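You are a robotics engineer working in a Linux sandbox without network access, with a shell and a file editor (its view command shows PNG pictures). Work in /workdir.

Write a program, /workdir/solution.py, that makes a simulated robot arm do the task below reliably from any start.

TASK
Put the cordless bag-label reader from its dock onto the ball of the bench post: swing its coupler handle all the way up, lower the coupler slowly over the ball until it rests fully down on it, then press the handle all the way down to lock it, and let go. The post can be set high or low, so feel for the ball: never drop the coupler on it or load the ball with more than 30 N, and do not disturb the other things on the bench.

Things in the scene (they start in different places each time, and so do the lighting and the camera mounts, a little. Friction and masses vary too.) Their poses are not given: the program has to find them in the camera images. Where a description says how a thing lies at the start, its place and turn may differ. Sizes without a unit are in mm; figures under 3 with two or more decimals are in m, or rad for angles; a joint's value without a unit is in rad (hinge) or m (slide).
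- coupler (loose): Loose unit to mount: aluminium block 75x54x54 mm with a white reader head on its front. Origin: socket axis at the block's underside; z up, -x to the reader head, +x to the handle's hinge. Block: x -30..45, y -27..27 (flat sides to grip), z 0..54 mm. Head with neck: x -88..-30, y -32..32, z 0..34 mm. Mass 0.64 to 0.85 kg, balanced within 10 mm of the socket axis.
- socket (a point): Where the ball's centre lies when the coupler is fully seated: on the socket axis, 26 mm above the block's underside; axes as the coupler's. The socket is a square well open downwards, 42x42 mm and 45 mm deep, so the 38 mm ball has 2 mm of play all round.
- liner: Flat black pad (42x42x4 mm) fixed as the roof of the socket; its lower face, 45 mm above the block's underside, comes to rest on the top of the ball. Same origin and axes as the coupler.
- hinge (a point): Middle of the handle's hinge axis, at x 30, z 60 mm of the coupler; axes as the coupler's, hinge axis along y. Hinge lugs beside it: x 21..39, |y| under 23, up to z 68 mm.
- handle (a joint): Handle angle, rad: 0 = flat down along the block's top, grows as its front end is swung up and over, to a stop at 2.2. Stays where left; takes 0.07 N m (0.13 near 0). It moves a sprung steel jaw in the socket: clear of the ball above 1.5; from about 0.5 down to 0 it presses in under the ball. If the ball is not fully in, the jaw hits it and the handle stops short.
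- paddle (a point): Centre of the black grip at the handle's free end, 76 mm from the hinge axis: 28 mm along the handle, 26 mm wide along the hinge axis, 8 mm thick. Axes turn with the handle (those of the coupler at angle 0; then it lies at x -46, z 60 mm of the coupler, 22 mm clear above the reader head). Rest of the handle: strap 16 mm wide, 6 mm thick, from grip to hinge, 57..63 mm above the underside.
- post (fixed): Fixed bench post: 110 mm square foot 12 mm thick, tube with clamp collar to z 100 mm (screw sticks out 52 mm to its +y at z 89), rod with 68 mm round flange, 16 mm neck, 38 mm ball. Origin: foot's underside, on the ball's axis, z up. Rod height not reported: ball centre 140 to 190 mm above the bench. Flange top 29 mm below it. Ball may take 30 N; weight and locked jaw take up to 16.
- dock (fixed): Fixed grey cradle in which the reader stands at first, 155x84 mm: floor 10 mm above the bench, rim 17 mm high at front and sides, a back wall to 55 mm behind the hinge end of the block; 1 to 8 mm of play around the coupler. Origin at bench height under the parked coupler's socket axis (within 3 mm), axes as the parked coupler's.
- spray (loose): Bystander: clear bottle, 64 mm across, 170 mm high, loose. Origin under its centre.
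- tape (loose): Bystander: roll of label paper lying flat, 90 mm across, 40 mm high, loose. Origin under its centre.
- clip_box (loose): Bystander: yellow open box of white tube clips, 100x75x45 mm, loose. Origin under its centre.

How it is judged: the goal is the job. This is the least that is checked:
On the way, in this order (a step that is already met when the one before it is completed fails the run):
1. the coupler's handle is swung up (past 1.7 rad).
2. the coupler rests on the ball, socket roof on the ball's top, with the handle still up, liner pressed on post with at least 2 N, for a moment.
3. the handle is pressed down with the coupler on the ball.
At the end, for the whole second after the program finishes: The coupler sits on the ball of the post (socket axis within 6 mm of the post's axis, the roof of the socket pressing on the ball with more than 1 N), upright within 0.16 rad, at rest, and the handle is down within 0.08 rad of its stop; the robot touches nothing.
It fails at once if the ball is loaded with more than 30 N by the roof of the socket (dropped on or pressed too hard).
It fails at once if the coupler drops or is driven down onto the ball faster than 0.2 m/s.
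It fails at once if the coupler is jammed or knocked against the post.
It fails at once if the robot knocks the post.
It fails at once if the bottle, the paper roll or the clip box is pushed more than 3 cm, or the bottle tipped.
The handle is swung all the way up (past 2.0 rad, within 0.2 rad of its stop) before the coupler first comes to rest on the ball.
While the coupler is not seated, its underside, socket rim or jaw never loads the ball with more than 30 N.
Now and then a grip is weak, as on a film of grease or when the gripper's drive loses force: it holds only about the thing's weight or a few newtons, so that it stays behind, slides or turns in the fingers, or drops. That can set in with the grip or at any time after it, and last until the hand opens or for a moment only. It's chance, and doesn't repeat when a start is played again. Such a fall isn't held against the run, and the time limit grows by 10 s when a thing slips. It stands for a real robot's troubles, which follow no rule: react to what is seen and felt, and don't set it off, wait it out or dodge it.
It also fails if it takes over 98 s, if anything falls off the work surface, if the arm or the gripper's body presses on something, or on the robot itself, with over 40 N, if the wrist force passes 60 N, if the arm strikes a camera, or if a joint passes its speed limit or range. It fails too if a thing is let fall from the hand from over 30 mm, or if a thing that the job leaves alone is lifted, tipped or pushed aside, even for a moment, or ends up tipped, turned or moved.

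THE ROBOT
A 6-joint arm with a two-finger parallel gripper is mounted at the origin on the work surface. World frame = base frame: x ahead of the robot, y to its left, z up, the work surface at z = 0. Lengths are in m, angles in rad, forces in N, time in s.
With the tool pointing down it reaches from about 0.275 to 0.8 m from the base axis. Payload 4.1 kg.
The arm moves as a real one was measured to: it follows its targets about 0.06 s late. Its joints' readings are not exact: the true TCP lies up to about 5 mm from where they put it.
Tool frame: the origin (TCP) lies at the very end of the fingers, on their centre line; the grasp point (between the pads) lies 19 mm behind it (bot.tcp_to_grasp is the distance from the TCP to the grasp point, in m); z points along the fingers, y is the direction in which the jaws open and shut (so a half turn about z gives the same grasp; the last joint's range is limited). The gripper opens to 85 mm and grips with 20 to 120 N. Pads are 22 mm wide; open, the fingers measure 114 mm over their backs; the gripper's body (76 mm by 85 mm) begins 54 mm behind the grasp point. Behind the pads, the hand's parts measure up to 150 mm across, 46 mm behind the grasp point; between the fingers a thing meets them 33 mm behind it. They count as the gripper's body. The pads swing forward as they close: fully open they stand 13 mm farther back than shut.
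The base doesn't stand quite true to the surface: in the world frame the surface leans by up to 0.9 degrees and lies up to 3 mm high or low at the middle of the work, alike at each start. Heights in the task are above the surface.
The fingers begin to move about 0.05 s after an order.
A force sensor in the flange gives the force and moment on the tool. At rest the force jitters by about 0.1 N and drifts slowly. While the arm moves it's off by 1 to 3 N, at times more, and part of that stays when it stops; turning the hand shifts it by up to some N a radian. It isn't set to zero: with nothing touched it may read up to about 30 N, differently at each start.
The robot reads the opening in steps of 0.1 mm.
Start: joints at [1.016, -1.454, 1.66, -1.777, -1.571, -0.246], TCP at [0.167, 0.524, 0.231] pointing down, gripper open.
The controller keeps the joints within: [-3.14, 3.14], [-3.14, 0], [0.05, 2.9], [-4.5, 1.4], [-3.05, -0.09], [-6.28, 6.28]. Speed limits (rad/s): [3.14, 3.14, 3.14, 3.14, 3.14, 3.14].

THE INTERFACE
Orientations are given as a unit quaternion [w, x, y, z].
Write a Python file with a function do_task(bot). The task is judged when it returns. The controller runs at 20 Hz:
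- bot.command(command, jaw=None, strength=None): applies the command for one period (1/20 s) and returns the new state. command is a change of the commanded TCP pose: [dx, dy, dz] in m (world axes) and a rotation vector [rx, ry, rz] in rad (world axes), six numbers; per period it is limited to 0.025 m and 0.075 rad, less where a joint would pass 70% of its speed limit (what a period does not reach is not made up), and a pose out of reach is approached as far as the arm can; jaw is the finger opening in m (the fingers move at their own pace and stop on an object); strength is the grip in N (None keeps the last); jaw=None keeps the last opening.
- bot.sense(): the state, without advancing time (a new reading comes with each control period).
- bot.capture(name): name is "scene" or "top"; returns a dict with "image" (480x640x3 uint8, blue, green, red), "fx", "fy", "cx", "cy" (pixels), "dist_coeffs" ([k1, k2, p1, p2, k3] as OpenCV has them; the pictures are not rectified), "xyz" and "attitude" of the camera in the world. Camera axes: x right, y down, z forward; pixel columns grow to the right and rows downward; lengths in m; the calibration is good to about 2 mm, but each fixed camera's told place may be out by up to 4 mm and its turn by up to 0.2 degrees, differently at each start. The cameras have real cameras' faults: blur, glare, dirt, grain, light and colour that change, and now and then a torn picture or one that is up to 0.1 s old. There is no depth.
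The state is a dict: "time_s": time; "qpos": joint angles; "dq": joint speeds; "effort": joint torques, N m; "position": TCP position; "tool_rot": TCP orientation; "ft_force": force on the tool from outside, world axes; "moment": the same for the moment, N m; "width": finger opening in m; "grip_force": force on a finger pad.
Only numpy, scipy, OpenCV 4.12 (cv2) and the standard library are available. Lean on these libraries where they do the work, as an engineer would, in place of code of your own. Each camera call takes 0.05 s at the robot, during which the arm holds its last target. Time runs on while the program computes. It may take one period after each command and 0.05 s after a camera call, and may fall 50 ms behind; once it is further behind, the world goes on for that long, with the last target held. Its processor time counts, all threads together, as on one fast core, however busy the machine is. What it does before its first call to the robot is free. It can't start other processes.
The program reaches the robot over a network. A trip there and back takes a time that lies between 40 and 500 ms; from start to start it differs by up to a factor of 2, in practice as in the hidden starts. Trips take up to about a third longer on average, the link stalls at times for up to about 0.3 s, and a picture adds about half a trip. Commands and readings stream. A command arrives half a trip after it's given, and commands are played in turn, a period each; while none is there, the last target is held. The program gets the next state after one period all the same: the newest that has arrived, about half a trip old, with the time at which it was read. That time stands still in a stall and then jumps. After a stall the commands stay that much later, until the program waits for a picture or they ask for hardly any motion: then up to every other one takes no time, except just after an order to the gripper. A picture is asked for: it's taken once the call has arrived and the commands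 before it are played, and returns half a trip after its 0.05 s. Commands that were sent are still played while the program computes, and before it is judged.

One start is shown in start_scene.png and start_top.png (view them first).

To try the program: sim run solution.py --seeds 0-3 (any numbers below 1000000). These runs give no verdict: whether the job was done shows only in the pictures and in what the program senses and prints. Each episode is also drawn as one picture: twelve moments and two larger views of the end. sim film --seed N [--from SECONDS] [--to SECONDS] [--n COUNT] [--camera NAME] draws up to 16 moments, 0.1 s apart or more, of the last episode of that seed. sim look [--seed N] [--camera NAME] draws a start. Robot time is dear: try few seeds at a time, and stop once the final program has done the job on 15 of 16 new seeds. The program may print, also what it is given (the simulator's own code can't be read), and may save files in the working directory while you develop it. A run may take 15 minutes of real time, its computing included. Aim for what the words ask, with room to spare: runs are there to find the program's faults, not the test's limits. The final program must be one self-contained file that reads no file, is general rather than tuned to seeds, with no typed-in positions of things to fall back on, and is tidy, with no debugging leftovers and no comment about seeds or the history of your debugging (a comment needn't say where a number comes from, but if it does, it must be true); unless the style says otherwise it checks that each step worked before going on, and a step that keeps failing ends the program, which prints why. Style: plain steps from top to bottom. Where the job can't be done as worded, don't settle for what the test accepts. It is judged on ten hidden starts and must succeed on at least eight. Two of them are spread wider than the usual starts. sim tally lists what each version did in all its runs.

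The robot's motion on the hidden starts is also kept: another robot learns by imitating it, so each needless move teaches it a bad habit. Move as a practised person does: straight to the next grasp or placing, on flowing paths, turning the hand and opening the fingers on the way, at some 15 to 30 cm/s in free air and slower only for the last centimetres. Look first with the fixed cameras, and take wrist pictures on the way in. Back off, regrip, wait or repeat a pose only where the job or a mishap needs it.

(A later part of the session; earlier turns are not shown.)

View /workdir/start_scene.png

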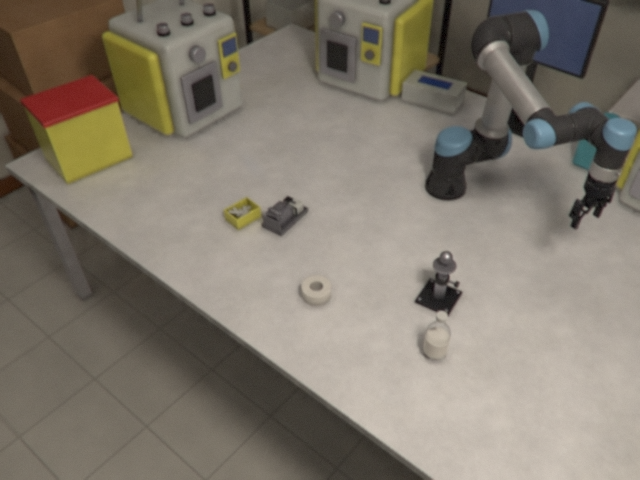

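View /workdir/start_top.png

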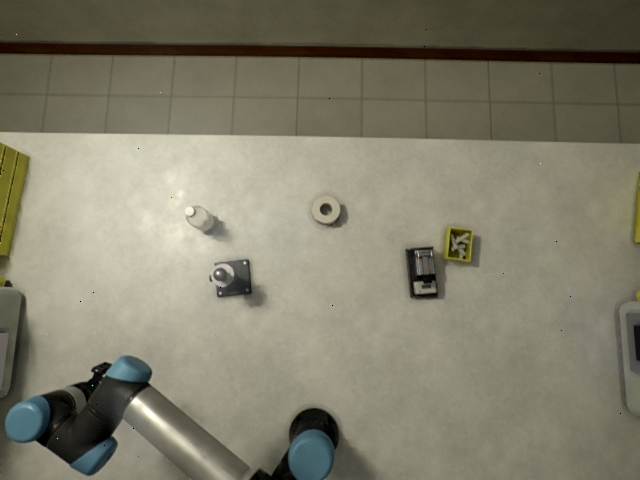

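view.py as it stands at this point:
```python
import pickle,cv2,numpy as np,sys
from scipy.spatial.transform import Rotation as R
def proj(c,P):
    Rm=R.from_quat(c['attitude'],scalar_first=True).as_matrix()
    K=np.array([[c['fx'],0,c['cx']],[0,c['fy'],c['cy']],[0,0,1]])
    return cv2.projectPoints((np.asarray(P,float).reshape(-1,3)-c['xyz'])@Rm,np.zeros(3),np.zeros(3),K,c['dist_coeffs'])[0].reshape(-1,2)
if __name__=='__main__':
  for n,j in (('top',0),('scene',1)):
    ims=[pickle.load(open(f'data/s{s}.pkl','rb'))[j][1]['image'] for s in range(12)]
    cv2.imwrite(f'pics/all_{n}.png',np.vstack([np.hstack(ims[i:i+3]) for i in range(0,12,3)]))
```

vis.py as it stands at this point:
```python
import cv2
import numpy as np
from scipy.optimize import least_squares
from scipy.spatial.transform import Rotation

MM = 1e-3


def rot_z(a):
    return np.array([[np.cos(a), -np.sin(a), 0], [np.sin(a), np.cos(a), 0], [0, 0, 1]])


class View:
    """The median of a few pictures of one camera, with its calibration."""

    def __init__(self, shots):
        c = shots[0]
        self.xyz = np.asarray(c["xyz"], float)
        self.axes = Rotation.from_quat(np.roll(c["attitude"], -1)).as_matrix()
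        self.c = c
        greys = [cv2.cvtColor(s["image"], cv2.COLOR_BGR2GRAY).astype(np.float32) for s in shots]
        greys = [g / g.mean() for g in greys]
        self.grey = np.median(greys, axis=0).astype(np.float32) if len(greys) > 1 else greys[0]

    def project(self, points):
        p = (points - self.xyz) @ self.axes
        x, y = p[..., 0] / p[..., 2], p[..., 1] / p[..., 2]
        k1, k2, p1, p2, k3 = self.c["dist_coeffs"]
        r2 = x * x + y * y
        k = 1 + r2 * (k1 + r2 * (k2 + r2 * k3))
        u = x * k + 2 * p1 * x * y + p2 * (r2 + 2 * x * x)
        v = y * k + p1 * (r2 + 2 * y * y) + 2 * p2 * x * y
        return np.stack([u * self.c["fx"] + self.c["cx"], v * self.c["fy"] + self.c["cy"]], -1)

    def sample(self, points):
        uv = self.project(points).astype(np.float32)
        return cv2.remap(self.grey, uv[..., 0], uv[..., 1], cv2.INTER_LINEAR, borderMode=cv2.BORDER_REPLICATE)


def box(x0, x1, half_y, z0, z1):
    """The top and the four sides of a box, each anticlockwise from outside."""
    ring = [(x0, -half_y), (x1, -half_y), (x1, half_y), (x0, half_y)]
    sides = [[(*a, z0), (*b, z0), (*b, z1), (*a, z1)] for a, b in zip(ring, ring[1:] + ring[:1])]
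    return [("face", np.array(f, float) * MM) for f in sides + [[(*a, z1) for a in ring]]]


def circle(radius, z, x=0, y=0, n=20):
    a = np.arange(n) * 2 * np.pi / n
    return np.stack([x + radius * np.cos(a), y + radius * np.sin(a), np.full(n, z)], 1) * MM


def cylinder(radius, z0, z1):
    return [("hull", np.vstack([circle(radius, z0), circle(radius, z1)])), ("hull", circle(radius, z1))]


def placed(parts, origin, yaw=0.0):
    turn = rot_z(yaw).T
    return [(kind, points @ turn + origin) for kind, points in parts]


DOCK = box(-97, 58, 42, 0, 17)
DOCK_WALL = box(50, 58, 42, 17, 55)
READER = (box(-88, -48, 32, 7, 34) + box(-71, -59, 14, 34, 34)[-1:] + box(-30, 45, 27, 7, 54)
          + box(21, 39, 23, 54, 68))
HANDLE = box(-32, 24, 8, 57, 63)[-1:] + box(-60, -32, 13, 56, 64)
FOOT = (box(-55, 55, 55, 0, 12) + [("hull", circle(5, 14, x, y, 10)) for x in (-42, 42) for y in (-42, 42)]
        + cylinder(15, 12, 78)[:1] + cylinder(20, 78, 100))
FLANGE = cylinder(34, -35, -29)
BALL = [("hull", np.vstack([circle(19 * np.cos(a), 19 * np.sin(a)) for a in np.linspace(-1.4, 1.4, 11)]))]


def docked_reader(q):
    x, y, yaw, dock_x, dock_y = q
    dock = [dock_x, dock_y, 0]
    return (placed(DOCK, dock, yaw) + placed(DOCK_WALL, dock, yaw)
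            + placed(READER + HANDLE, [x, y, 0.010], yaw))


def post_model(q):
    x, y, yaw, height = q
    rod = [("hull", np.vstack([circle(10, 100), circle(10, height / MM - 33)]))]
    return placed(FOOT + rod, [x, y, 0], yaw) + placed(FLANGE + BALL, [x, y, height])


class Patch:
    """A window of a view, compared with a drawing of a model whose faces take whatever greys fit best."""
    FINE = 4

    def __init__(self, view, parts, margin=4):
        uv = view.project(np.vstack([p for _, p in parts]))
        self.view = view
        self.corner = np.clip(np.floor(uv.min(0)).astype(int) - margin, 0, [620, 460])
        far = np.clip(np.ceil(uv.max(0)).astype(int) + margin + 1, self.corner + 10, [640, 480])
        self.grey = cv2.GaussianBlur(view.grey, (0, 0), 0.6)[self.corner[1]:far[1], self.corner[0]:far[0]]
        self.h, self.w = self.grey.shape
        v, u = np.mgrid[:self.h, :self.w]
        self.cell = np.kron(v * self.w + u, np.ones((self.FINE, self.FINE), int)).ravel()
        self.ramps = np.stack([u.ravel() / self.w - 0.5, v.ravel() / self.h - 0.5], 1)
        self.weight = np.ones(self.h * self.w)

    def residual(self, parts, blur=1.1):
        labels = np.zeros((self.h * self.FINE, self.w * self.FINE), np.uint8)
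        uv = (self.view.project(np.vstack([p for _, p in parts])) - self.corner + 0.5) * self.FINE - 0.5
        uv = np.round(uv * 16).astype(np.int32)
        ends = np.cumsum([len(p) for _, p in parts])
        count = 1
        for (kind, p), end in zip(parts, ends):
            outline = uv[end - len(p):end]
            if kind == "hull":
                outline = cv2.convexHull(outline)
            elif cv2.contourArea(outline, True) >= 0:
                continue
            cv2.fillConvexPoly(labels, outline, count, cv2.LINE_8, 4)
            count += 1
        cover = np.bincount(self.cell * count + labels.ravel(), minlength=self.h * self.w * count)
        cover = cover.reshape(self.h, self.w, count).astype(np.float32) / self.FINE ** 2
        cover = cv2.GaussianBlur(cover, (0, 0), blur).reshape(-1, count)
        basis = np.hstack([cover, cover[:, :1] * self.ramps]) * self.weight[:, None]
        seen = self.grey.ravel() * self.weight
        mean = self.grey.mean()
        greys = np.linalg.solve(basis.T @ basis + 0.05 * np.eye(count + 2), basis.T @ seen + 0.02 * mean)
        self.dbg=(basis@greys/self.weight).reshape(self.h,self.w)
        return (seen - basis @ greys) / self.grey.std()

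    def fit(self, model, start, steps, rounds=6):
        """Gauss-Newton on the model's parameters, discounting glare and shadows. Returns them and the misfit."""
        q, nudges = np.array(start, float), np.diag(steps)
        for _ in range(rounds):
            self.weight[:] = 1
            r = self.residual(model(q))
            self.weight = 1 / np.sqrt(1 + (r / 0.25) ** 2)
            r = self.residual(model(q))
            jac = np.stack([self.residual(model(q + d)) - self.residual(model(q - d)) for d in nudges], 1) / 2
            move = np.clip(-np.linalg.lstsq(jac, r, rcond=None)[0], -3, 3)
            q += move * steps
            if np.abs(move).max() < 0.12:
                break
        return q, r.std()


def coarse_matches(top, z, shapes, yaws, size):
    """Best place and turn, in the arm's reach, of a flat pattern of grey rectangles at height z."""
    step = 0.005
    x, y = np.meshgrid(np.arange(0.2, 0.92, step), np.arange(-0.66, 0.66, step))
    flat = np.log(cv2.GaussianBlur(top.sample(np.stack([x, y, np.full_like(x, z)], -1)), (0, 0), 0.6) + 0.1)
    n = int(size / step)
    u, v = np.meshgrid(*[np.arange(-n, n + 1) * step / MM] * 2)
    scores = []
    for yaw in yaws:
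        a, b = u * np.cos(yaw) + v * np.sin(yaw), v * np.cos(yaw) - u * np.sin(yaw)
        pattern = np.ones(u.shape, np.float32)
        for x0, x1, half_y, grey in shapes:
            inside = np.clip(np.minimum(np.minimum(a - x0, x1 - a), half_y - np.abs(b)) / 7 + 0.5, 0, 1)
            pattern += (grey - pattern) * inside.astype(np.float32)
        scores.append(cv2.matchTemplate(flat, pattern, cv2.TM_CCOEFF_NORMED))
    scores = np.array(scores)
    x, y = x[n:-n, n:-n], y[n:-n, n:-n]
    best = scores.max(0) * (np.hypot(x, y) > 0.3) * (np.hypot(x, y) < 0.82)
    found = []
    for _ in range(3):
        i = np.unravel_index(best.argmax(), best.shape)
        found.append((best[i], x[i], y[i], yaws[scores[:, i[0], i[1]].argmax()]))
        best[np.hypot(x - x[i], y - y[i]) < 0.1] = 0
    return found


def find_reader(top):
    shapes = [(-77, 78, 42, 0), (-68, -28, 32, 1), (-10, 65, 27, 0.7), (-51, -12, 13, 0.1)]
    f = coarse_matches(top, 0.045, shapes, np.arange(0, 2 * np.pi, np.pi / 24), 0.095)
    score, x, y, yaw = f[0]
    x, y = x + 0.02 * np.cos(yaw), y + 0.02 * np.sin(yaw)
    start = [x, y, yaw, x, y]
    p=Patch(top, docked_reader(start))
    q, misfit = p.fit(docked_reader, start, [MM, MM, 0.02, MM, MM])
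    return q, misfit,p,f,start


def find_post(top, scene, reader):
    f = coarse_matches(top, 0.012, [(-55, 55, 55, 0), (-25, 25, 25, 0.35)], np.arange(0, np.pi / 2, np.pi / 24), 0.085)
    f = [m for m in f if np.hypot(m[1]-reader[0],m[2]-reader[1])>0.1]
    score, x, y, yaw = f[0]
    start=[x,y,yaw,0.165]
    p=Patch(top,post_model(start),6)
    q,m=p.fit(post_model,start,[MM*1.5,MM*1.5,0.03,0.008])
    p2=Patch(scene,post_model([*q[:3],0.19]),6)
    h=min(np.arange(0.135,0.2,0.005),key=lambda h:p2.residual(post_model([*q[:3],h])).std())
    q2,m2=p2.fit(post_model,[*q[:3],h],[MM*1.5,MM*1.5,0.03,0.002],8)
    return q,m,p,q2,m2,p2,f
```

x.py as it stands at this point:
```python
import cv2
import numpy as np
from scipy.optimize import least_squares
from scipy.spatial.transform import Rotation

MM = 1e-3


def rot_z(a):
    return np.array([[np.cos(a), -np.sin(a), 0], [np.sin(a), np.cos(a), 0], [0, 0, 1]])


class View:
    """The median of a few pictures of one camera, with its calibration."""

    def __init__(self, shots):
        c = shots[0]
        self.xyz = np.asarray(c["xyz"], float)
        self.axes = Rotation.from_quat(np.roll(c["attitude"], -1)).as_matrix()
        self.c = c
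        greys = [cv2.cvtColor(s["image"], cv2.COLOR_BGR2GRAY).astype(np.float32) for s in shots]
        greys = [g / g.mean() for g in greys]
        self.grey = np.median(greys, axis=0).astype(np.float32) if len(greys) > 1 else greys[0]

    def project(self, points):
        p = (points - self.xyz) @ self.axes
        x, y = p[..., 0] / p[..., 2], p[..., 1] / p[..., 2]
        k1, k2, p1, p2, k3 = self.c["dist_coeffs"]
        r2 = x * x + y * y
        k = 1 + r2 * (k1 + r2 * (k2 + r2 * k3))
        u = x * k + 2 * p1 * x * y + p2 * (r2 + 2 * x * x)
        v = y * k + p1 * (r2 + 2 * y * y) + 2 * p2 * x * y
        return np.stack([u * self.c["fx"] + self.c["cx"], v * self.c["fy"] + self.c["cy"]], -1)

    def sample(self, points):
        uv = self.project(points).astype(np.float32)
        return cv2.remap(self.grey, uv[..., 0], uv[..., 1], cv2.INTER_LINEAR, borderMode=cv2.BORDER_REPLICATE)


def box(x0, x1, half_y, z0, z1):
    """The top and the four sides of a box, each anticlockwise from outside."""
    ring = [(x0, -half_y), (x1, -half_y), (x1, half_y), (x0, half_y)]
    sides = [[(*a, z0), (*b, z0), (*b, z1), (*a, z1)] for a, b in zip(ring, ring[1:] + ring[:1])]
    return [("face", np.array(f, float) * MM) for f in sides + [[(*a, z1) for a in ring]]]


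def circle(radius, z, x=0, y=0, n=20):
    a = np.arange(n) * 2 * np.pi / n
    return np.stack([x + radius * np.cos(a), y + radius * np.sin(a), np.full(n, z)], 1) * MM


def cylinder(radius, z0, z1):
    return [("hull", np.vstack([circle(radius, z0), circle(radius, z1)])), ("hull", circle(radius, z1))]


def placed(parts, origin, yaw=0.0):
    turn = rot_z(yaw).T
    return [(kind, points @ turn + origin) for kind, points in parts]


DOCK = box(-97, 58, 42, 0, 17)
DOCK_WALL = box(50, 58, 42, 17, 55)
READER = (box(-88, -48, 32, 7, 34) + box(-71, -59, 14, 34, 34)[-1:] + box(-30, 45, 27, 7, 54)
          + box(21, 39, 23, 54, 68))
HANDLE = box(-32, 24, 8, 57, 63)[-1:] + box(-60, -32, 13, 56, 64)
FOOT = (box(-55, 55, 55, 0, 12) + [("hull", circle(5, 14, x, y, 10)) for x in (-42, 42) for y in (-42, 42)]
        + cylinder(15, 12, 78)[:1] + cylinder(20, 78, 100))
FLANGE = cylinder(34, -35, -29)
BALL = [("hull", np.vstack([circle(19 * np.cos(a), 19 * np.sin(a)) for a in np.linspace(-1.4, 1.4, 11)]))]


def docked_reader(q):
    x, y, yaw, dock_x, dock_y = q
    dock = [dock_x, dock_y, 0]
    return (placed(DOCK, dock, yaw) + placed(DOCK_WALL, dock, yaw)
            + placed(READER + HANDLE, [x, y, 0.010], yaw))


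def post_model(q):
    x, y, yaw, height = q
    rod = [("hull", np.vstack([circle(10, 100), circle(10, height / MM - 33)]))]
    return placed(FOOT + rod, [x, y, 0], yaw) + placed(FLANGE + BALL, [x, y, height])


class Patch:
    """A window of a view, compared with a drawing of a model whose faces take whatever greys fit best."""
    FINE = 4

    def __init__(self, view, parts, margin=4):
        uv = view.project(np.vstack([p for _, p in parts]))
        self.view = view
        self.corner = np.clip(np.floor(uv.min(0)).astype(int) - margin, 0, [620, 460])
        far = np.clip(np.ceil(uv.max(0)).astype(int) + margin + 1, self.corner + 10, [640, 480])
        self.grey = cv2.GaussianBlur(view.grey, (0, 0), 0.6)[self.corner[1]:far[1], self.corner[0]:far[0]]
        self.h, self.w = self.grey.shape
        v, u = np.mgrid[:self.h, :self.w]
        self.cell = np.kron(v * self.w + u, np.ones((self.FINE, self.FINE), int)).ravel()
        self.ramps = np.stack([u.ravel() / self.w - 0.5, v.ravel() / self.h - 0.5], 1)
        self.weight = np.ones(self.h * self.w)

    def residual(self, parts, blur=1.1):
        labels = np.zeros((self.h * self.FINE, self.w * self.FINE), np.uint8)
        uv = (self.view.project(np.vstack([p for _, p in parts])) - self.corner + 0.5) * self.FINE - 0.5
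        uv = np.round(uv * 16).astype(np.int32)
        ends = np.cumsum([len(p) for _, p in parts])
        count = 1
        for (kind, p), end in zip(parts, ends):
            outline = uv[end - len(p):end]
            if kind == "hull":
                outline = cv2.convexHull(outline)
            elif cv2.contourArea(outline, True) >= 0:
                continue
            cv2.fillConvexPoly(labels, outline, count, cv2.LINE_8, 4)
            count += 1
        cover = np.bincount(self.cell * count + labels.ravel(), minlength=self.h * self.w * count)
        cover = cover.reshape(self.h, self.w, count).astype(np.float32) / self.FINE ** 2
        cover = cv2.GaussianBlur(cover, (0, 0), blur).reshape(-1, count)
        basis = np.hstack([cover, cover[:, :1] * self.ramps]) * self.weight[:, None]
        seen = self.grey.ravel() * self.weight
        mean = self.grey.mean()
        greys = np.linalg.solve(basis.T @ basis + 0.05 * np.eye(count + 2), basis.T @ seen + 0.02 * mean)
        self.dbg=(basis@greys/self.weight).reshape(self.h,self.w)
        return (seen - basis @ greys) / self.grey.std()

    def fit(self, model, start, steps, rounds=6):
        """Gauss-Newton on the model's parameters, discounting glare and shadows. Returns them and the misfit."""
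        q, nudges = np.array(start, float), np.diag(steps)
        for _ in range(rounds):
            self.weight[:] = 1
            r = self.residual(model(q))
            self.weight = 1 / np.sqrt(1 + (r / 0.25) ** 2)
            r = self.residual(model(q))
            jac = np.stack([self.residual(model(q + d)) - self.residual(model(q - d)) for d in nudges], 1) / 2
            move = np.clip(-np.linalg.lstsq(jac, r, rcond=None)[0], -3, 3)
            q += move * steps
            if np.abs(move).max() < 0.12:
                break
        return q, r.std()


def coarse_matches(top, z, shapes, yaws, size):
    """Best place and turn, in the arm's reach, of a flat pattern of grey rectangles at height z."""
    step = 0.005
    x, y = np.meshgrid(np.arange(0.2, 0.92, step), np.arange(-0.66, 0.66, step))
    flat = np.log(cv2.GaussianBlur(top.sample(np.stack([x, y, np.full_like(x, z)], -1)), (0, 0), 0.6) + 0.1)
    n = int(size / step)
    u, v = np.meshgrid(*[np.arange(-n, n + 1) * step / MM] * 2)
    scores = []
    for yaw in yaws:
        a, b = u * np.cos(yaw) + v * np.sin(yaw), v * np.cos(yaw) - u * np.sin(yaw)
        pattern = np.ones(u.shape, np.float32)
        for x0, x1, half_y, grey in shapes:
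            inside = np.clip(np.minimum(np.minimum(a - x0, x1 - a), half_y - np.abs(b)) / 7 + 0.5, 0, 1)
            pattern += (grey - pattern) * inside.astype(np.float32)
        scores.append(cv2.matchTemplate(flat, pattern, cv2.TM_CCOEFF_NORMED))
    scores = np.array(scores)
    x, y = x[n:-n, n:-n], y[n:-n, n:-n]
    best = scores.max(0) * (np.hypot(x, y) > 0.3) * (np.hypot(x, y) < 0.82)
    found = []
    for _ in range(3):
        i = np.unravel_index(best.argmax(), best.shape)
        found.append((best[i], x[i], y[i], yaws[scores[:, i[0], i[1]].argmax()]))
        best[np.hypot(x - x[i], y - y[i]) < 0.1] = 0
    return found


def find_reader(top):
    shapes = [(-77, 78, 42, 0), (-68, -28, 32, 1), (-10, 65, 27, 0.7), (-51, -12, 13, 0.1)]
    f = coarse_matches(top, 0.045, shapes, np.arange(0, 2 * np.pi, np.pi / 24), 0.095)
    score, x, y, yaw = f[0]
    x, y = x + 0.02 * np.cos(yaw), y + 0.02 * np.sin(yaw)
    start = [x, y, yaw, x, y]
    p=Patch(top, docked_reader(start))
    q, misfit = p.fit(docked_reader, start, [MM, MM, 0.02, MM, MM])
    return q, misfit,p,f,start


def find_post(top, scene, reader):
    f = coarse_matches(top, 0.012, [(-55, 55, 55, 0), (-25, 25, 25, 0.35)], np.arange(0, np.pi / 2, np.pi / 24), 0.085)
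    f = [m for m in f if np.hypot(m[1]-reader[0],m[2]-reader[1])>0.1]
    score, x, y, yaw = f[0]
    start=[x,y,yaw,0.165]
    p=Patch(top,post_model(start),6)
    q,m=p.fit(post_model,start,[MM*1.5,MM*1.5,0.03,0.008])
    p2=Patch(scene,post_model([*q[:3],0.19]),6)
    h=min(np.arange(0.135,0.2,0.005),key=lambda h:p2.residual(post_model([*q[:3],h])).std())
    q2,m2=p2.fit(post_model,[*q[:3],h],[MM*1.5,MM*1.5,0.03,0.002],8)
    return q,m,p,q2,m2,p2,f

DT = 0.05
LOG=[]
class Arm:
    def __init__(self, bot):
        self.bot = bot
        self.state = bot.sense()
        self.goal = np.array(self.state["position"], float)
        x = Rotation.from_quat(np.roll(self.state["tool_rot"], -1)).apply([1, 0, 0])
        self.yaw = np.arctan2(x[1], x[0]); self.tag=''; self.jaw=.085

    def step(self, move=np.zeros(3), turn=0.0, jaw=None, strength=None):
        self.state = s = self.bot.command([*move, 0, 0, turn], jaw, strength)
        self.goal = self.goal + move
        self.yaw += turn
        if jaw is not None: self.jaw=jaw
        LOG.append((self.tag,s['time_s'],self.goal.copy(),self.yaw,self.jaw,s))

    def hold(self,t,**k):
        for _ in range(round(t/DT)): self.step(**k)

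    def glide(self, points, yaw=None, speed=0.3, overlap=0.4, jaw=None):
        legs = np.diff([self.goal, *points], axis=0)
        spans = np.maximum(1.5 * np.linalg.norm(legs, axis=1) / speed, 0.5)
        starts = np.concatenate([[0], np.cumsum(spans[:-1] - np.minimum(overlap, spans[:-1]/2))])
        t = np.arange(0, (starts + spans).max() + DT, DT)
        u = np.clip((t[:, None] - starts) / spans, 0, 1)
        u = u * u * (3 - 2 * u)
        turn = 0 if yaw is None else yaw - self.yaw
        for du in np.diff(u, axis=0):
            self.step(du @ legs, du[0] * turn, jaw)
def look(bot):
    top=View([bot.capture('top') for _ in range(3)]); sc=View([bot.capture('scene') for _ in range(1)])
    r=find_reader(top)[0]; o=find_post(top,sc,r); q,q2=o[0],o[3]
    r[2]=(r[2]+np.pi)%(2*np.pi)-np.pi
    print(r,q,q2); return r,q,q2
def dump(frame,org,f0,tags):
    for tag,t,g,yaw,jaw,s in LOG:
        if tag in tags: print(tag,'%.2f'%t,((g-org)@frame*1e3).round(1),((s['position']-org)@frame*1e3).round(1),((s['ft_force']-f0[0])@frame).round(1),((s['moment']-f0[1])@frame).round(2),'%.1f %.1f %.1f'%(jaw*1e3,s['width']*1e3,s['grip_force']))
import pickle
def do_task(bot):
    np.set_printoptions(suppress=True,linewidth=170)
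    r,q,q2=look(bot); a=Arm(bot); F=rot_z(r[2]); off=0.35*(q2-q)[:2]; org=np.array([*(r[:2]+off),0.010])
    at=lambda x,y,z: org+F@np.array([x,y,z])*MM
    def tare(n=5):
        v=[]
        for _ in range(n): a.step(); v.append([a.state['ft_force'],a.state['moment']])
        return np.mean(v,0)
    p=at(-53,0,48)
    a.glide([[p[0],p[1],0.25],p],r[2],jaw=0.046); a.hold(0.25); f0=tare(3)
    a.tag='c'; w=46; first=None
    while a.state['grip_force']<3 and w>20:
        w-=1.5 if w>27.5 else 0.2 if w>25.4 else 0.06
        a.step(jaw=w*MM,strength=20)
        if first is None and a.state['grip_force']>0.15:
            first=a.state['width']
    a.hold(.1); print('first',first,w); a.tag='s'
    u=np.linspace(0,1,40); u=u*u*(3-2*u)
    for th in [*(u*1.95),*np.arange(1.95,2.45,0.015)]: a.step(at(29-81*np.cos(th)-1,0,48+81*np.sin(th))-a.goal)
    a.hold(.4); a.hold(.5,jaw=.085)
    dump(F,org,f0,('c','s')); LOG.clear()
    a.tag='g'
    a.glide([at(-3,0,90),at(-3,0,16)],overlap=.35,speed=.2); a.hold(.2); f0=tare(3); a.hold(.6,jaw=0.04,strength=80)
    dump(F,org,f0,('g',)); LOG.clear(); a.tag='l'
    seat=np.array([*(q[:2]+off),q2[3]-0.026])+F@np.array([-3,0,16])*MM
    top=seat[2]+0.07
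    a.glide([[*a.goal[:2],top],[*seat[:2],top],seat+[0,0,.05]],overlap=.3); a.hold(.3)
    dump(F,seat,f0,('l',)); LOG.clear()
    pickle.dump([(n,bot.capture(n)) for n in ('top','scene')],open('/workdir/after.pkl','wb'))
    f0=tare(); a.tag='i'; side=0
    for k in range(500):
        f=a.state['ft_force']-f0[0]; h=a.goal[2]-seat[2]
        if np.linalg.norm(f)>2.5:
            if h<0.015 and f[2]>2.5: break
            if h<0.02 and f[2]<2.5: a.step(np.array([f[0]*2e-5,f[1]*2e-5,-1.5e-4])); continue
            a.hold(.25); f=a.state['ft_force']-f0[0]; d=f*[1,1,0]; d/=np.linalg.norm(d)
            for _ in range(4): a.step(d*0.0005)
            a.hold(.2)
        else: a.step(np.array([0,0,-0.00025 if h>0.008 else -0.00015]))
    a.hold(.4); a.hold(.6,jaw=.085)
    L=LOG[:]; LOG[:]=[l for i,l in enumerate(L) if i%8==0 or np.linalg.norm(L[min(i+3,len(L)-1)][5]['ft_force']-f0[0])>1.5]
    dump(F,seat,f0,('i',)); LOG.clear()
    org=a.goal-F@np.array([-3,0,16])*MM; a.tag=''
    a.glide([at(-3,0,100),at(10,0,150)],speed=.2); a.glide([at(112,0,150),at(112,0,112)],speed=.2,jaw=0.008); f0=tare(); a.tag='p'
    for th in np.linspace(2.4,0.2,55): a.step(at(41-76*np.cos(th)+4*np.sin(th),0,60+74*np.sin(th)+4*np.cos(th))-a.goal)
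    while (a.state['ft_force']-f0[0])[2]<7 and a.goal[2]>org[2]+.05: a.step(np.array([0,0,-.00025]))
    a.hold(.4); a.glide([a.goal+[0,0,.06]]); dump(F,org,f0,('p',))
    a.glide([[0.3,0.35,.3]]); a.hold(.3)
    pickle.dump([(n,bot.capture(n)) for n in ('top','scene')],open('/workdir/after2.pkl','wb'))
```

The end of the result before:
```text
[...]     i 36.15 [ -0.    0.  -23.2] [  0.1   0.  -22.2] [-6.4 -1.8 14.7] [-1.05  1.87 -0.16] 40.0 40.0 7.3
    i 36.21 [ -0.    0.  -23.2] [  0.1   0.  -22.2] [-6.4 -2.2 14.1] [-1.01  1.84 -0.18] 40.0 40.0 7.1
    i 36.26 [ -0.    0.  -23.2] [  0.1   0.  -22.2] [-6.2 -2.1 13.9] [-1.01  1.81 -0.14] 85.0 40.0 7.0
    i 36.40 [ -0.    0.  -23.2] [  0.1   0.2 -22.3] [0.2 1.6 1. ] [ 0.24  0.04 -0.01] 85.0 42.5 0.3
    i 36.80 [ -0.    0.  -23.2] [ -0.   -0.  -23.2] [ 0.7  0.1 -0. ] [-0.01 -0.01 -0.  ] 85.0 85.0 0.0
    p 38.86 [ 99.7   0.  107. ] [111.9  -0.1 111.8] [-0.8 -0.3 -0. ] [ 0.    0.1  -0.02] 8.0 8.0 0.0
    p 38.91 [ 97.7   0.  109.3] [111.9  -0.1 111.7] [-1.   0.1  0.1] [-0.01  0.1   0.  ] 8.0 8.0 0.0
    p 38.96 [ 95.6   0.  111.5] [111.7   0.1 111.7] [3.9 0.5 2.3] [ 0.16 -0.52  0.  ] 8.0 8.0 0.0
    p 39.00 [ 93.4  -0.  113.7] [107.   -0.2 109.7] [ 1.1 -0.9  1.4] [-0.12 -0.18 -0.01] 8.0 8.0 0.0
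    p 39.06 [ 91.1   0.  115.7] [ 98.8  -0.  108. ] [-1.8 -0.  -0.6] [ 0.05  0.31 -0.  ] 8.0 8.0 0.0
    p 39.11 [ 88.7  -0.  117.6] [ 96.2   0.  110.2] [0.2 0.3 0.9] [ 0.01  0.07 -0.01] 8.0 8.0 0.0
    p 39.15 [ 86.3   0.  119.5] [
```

```bash
cd /workdir; cat > zoom.py <<'E'
from view import *
def zoom(shots,pts,out,n=100,k=5):
    T=[]
    for c in shots:
        col=[]
        for p in pts:
            uv=proj(c,p)[0]; a=cv2.getRectSubPix(c['image'],(n,n),tuple(uv)).astype(np.float32); a/=np.percentile(a,97)
            col.append(cv2.resize((np.clip(a,0,1)**0.7*255).astype(np.uint8),None,fx=k,fy=k,interpolation=cv2.INTER_CUBIC))
        T.append(np.vstack(col))
    cv2.imwrite(out,np.hstack(T))
if __name__=='__main__': zoom([c for f in ('after','after2') for n,c in pickle.load(open(f+'.pkl','rb'))],[[.596,-.085,.05]],'pics/z.png',k=4)
E
python3 zoom.py
```

View /workdir/pics/z.png

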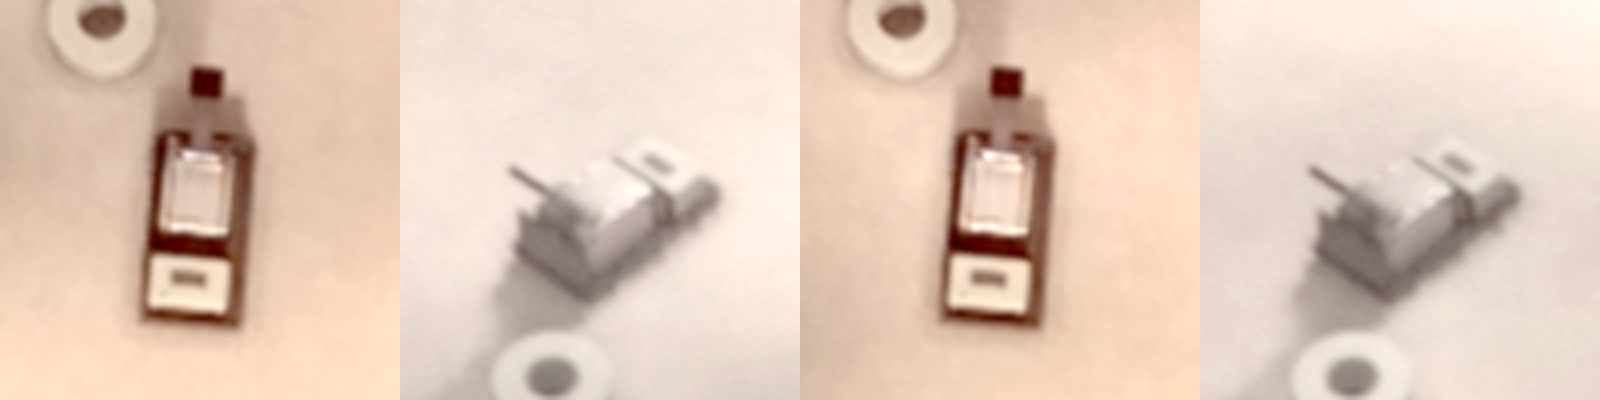

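```bash
cd /workdir; cat > solution.py <<'E'
"""Mount the label reader on the ball of the bench post."""
import cv2
import numpy as np
from scipy.spatial.transform import Rotation

MM = 1e-3
DT = 0.05
UP = np.array([0.0, 0.0, 1.0])
OPEN = 0.085
GRIP_POINT = np.array([-4, 0, 18]) * MM     # the TCP in the coupler's frame while the block is held
CLEAR_Z = 0.245                             # the fingers pass over the post and the bottle at this height


class Failed(Exception):
    """A step cannot be completed."""


class Slipped(Exception):
    """The reader moved in the fingers or left them."""


def rot_z(a):
    return np.array([[np.cos(a), -np.sin(a), 0], [np.sin(a), np.cos(a), 0], [0, 0, 1]])


def wrap(a):
    return (a + np.pi) % (2 * np.pi) - np.pi


def ease(u):
    u = np.clip(u, 0, 1)
    return u * u * (3 - 2 * u)


class Frame:
    """An upright frame in the world."""

    def __init__(self, origin, yaw):
        self.origin, self.yaw, self.axes = np.array(origin, float), yaw, rot_z(yaw)

    def at(self, x, y, z):
        """The world position of a point given in mm."""
        return self.origin + self.axes @ np.array([x, y, z]) * MM


#VISION

# ---------------------------------------------------------------- moving

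class Arm:
    """Keeps the commanded pose of the hand, which always points down."""

    def __init__(self, bot):
        self.bot = bot
        self.state = bot.sense()
        self.goal = np.array(self.state["position"], float)
        x = Rotation.from_quat(np.roll(self.state["tool_rot"], -1)).apply([1, 0, 0])
        self.yaw = np.arctan2(x[1], x[0])
        self.zero = np.zeros(6)
        self.sag = np.zeros(3)

    def step(self, move=np.zeros(3), turn=0.0, jaw=None, strength=None):
        self.state = self.bot.command([*move, 0, 0, turn], jaw, strength)
        self.goal = self.goal + move
        self.yaw += turn

    def wrench(self):
        return np.concatenate([self.state["ft_force"], self.state["moment"]]) - self.zero

    def mean_wrench(self, periods):
        readings = []
        for _ in range(periods):
            self.step()
            readings.append(self.wrench())
        return np.mean(readings, axis=0)

    def settle(self):
        """Wait until the readings show the hand standing at its target."""
        for _ in range(20):
            if np.linalg.norm(self.state["position"] - self.goal) < 1.2 * MM and np.abs(self.state["dq"]).max() < 0.01:
                break
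            self.step()

    def tare(self, periods=3):
        self.settle()
        self.zero = self.zero + self.mean_wrench(periods)
        self.sag = self.state["position"] - self.goal

    def glide(self, points, yaw=None, speed=0.3, overlap=0.4, jaw=None, watch=None):
        """Flow through the points: each leg eases in while the one before it eases out."""
        legs = np.diff([self.goal, *points], axis=0)
        turn = 0.0 if yaw is None else yaw - self.yaw
        lengths = np.linalg.norm(legs, axis=1)
        spans = np.maximum(1.5 * lengths / speed, 2.4 * np.sqrt(lengths) + 0.1)
        turning = lengths.argmax()
        spans[turning] = max(spans[turning], 1.5 * abs(turn) / 1.2)
        shared = np.minimum(overlap, 0.6 * np.minimum(spans[:-1], spans[1:]))
        starts = np.concatenate([[0], np.cumsum(spans[:-1] - shared)])
        t = np.arange(0, (starts + spans).max() + DT, DT)
        for du in np.diff(ease((t[:, None] - starts) / spans), axis=0):
            self.step(du @ legs, du[turning] * turn, jaw)
            if watch:
                watch()

    def creep(self, speed):
        """One period downwards, never far ahead of the readings, so that a late link cannot build up force."""
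        ahead = self.state["position"][2] - self.sag[2] - self.goal[2]
        self.step(-UP * np.clip(speed * 0.27 - ahead, 0, speed * DT))

    def touch_speed(self):
        """A speed that is safe against something rigid; the arm is stiffer close to its base."""
        return 0.003 * np.clip(np.hypot(*self.goal[:2]) / 0.55, 0.6, 1.15) ** 2

    def open(self, width):
        """Let go, and wait until the pads are free."""
        start = self.state["width"]
        for _ in range(20):
            self.step(jaw=width)
            if self.state["width"] > start + 2 * MM:
                break


# ---------------------------------------------------------------- the steps

def swing_handle_up(arm, reader):
    """Pinch the paddle lightly, so that it turns between the pads, and take it round to its stop.

    Returns whether it got there, and how far sideways the paddle was from where the cameras put it.
    """
    arm.tare(2)
    jaw, offset, side = 50 * MM, None, reader.axes[:, 1]
    aside = np.zeros(3)
    for _ in range(45):
        width, pinch = arm.state["width"], arm.state["grip_force"]
        if offset is None and pinch > 0.15:
            push = np.cross(UP, arm.wrench()[3:]) @ side
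            offset = side * np.sign(push) * np.clip((width - 25.5 * MM) / 2, 0, 12 * MM)
        move = np.zeros(3) if offset is None else 0.5 * (offset - aside)
        aside += move
        if width < 26.2 * MM and pinch > 3.5:
            break
        jaw = max(jaw - 2 * MM, 25.65 * MM) if jaw > 25.7 * MM else jaw - 0.03 * MM * (width < 26 * MM)
        arm.step(move, jaw=jaw, strength=20)
    else:
        return False, aside
    for a in 2.36 * ease(np.linspace(0, 1, 46)[1:]):
        arm.step(reader.at(29 - 82 * np.cos(a), 0, 48 + 82 * np.sin(a)) + aside - arm.goal)
    arm.settle()
    return arm.state["grip_force"] > 1, aside


def grip_block(arm):
    arm.tare(2)
    for _ in range(25):
        arm.step(jaw=0.040, strength=60)
        if arm.state["grip_force"] > 40:
            break
    print("grip", arm.state["width"], arm.state["grip_force"])


def check_hold(arm):
    if arm.state["grip_force"] < 30 or arm.state["width"] < 0.051:
        raise Slipped


def carry(arm, seat):
    over = seat + UP * 0.058
    towards = (seat - arm.goal) * [1, 1, 0]
    near = over - towards * min(0.13 / np.linalg.norm(towards), 1)
    arm.glide([[*arm.goal[:2], over[2]], over, seat + UP * 0.049], overlap=0.5, watch=lambda: check_hold(arm))


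def lower_onto_ball(arm, seat):
    """Feel down over the ball, stepping aside whenever the socket's rim meets it, until the ball bears the weight."""
    arm.tare()
    bumps = 0
    while True:
        check_hold(arm)
        height, force = arm.goal[2] - seat[2], arm.wrench()[:3]
        if height < -0.015 or bumps > 12:
            raise Failed("the socket did not find the ball")
        sideways = force * [1, 1, 0]
        if np.linalg.norm(force) < 2.5:
            arm.creep(arm.touch_speed() * (2 if height > 0.024 else 4 if height > 0.008 else 1))
            continue
        w = arm.mean_wrench(4)
        force = arm.mean_wrench(2)[:3]
        sideways = force * [1, 1, 0]
        print("contact", round(height / MM, 1), w.round(2), force.round(1))
        if height < 0.016 and force[2] > 2.5 and force[2] > np.linalg.norm(sideways):
            return
        if np.linalg.norm(force) > 2:
            bumps += 1
            for _ in range(4):
                arm.step(sideways / np.linalg.norm(sideways) * 0.5 * MM)
            arm.settle()


def lock_handle(arm, reader):
    """Push the handle over with the closed fingertips and press it onto its stop."""
    def tip(a):
        return reader.at(41 - 76 * np.cos(a) + 4 * np.sin(a), 0, 60 + 76 * np.sin(a) + 4 * np.cos(a))
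    arm.glide([reader.at(-4, 0, 105), reader.at(112, 0, 115)], speed=0.25, overlap=0.3)
    for _ in range(14):
        arm.step(jaw=0.008, strength=20)
    arm.tare(2)
    start = arm.goal - tip(2.4)
    for u in np.linspace(0, 1, 56)[1:]:
        arm.step(tip(2.4 - 2.3 * ease(u)) + start * (1 - ease(4 * u)) - arm.goal)
    while arm.wrench()[2] < 6 and arm.goal[2] > reader.at(0, 0, 48)[2]:
        arm.creep(arm.touch_speed() * 1.5)
    print("pressed", (arm.goal - reader.origin)[2] / MM, arm.mean_wrench(4).round(1))
    arm.glide([arm.goal + UP * 0.06], speed=0.2)


def mount(bot):
    reader, ball = survey(bot)
    arm = Arm(bot)
    pinch = reader.at(-53, 0, 48)
    arm.glide([[*pinch[:2], CLEAR_Z], pinch], reader.yaw, overlap=0.6, jaw=0.050)
    up, aside = swing_handle_up(arm, reader)
    print("up", up, aside / MM)
    reader.origin += aside
    ball += aside
    arm.open(OPEN)
    arm.glide([reader.at(-4, 0, 95), reader.at(-4, 0, 18)], speed=0.25, overlap=0.35)
    grip_block(arm)
    seat = ball - UP * 0.026 + reader.axes @ GRIP_POINT
    carry(arm, seat)
    lower_onto_ball(arm, seat)
    print("seat", ((arm.goal - seat) @ reader.axes / MM).round(1))
    reader = Frame(arm.goal - reader.axes @ GRIP_POINT, reader.yaw)
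    arm.open(OPEN)
    lock_handle(arm, reader)


def do_task(bot):
    try:
        mount(bot)
    except (Failed, Slipped) as why:
        print("Stopped:", repr(why))
E
python3 - <<'E'
s=open('solution.py').read(); v=open('vis.py').read()
v=v[v.index('class View'):]
v+='''

def survey(bot):
    top=View([bot.capture('top') for _ in range(3)]); sc=View([bot.capture('scene') for _ in range(1)])
    r=find_reader(top)[0]; o=find_post(top,sc,r); q,q2=o[0],o[3]
    off=0.35*(q2-q)[:2]
    print('seen',r.round(4),q.round(4),(q2-q).round(4))
    return Frame([*(r[:2]+off),0.010],wrap(r[2])),np.array([*(q[:2]+off),q2[3]])
'''
s=s.replace('#VISION',v)
s=s.replace("""    arm.glide([reader.at(-4, 0, 105), reader.at(112, 0, 115)], speed=0.25, overlap=0.3)
""","""    arm.glide([reader.at(-4, 0, 105), reader.at(114, 0, 115)], speed=0.25, overlap=0.3)
""")
open('solution.py','w').write(s)
E
cat > wrap.py <<'E'

import pickle as _pk, sys as _sys, os as _os, time as _time
_do=do_task
class _B:
    def __init__(s,b): s.b=b; s.log=[]; s.shots=[]; s.goal=np.array(b.sense()['position']); s.jaw=.085; s.tcp_to_grasp=b.tcp_to_grasp
    def sense(s): return s.b.sense()
    def capture(s,n):
        c=s.b.capture(n); s.shots.append((n,s.b.sense()['time_s'],c)); return c
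    def command(s,c,jaw=None,strength=None):
        if jaw is not None: s.jaw=jaw
        c2,jaw,strength=_inject(s,c,jaw,strength)
        st=s.b.command(c2,jaw,strength); s.goal=s.goal+c[:3]
        f=_sys._getframe(1); names=[]
        while f and f.f_code.co_name!='do_task': names.append(f.f_code.co_name); f=f.f_back
        s.log.append(('/'.join(n for n in names[::-1] if n not in('mount','step')),s.goal.copy(),s.jaw,st)); return st
def _inject(s,c,jaw,strength): return c,jaw,strength
def do_task(bot):
    np.set_printoptions(suppress=True,linewidth=170)
    b=_B(bot)
    try: _do(b)
    finally:
        print('END',round(bot.sense()['time_s'],1))
        if bot.sense()['grip_force']<2:
            a=Arm(b); a.glide([a.goal+[0,0,.03],[0.2,0.45,max(.3,a.goal[2]+.03)]],speed=.5); a.settle(); b.capture('top'); b.capture('scene')
        else:
            for _ in range(30): b.command([0]*6)
            b.capture('top'); b.capture('scene')
        n=len(_os.listdir('/workdir/logs')); name='/workdir/logs/%03d_%d.pkl'%(n,int(abs(b.shots[0][2]['xyz'][0])*1e6)%1000); print(name); _pk.dump((b.log,b.shots),open(name,'wb'))
E
cat > show.py <<'E'
import pickle,sys,glob,numpy as np
from scipy.spatial.transform import Rotation as R
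np.set_printoptions(suppress=True,linewidth=200)
log,shots=pickle.load(open(glob.glob('logs/'+sys.argv[1]+'*')[0],'rb'))
if len(sys.argv)==2:
    last=None
    for n,g,j,s in log:
        if n!=last: print('%.2f'%s['time_s'],n,(g*1e3).round(1)); last=n
    sys.exit()
t0,t1=map(float,sys.argv[2:4]); k=int(sys.argv[4]) if len(sys.argv)>4 else 1
L=[l for l in log if t0<=l[3]['time_s']<=t1]; s0=L[0][3]
x=R.from_quat(s0['tool_rot'],scalar_first=True).apply([1,0,0]); F=R.from_euler('z',np.arctan2(x[1],x[0])).as_matrix(); o=L[0][1]
f0=np.mean([l[3]['ft_force'] for l in L[:3]],0); m0=np.mean([l[3]['moment'] for l in L[:3]],0); print(o)
for n,g,j,s in L[::k]: print('%-14s %.2f'%(n[-14:],s['time_s']),((g-o)@F*1e3).round(1),((s['position']-o)@F*1e3).round(1),((s['ft_force']-f0)@F).round(1),((s['moment']-m0)@F).round(2),'%.1f %.1f %.1f'%(j*1e3,s['width']*1e3,s['grip_force']))
E
mkdir -p logs; cat solution.py wrap.py > x.py; sim run x.py --seeds 4-5
```

```text
seed 4: ran (36.65 s, 0.41 s of it while the program computed)
  peaks (forces smoothed over 0.04 s; joint_speed as a share of its limit): {'wrist_N': 15.67, 'joint_speed': 0.23}
  printed:
    seen [ 0.5957 -0.0845  6.2052  0.5993 -0.0859] [0.5366 0.2874 1.2502 0.1812] [-0.0016  0.0014  0.0019 -0.0015]
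    up True [-0.14435678 -1.84686691  0.        ]
    grip 0.053279999999999994 67.79953122138977
    contact -0.8 [-1.19  0.45  5.64 -0.08  0.23 -0.03] [-1.3  0.5  6.7]
    seat [ 0.  -0.  -0.8]
    pressed 58.22119208513235 [ 0.  -0.3  9.3 -0.1  0.1  0. ]
    END 31.9
    /workdir/logs/000_427.pkl
seed 5: ran (37.08 s, 0.26 s of it while the program computed)
  peaks (forces smoothed over 0.04 s; joint_speed as a share of its limit): {'wrist_N': 34.97, 'joint_speed': 0.46}
  printed:
    seen [0.6273 0.0892 5.6099 0.6277 0.0882] [ 0.4985 -0.2674  1.042   0.1883] [ 0.0029 -0.0029  0.0111  0.0023]
    up True [-0.39176773 -0.49113757  0.        ]
    grip 0.053279999999999994 66.88861012458801
    contact 14.9 [-1.75  1.13  0.73  0.34  0.46  0.01] [-1.7  1.1  0.4]
    contact 0.4 [-0.92  1.27  5.36  0.21  0.23  0.  ] [-0.9  1.   5.5]
    seat [-2.  -0.3  0.4]
    pressed 57.707977754147656 [-2.8  2.2  9.7  0.5  0.8 -0. ]
    END 32.0
    /workdir/logs/001_632.pkl
seed 4 drawn, picture: /workdir/pics/film_18_4.png
seed 5 drawn, picture: /workdir/pics/film_18_5.png
2 run
```

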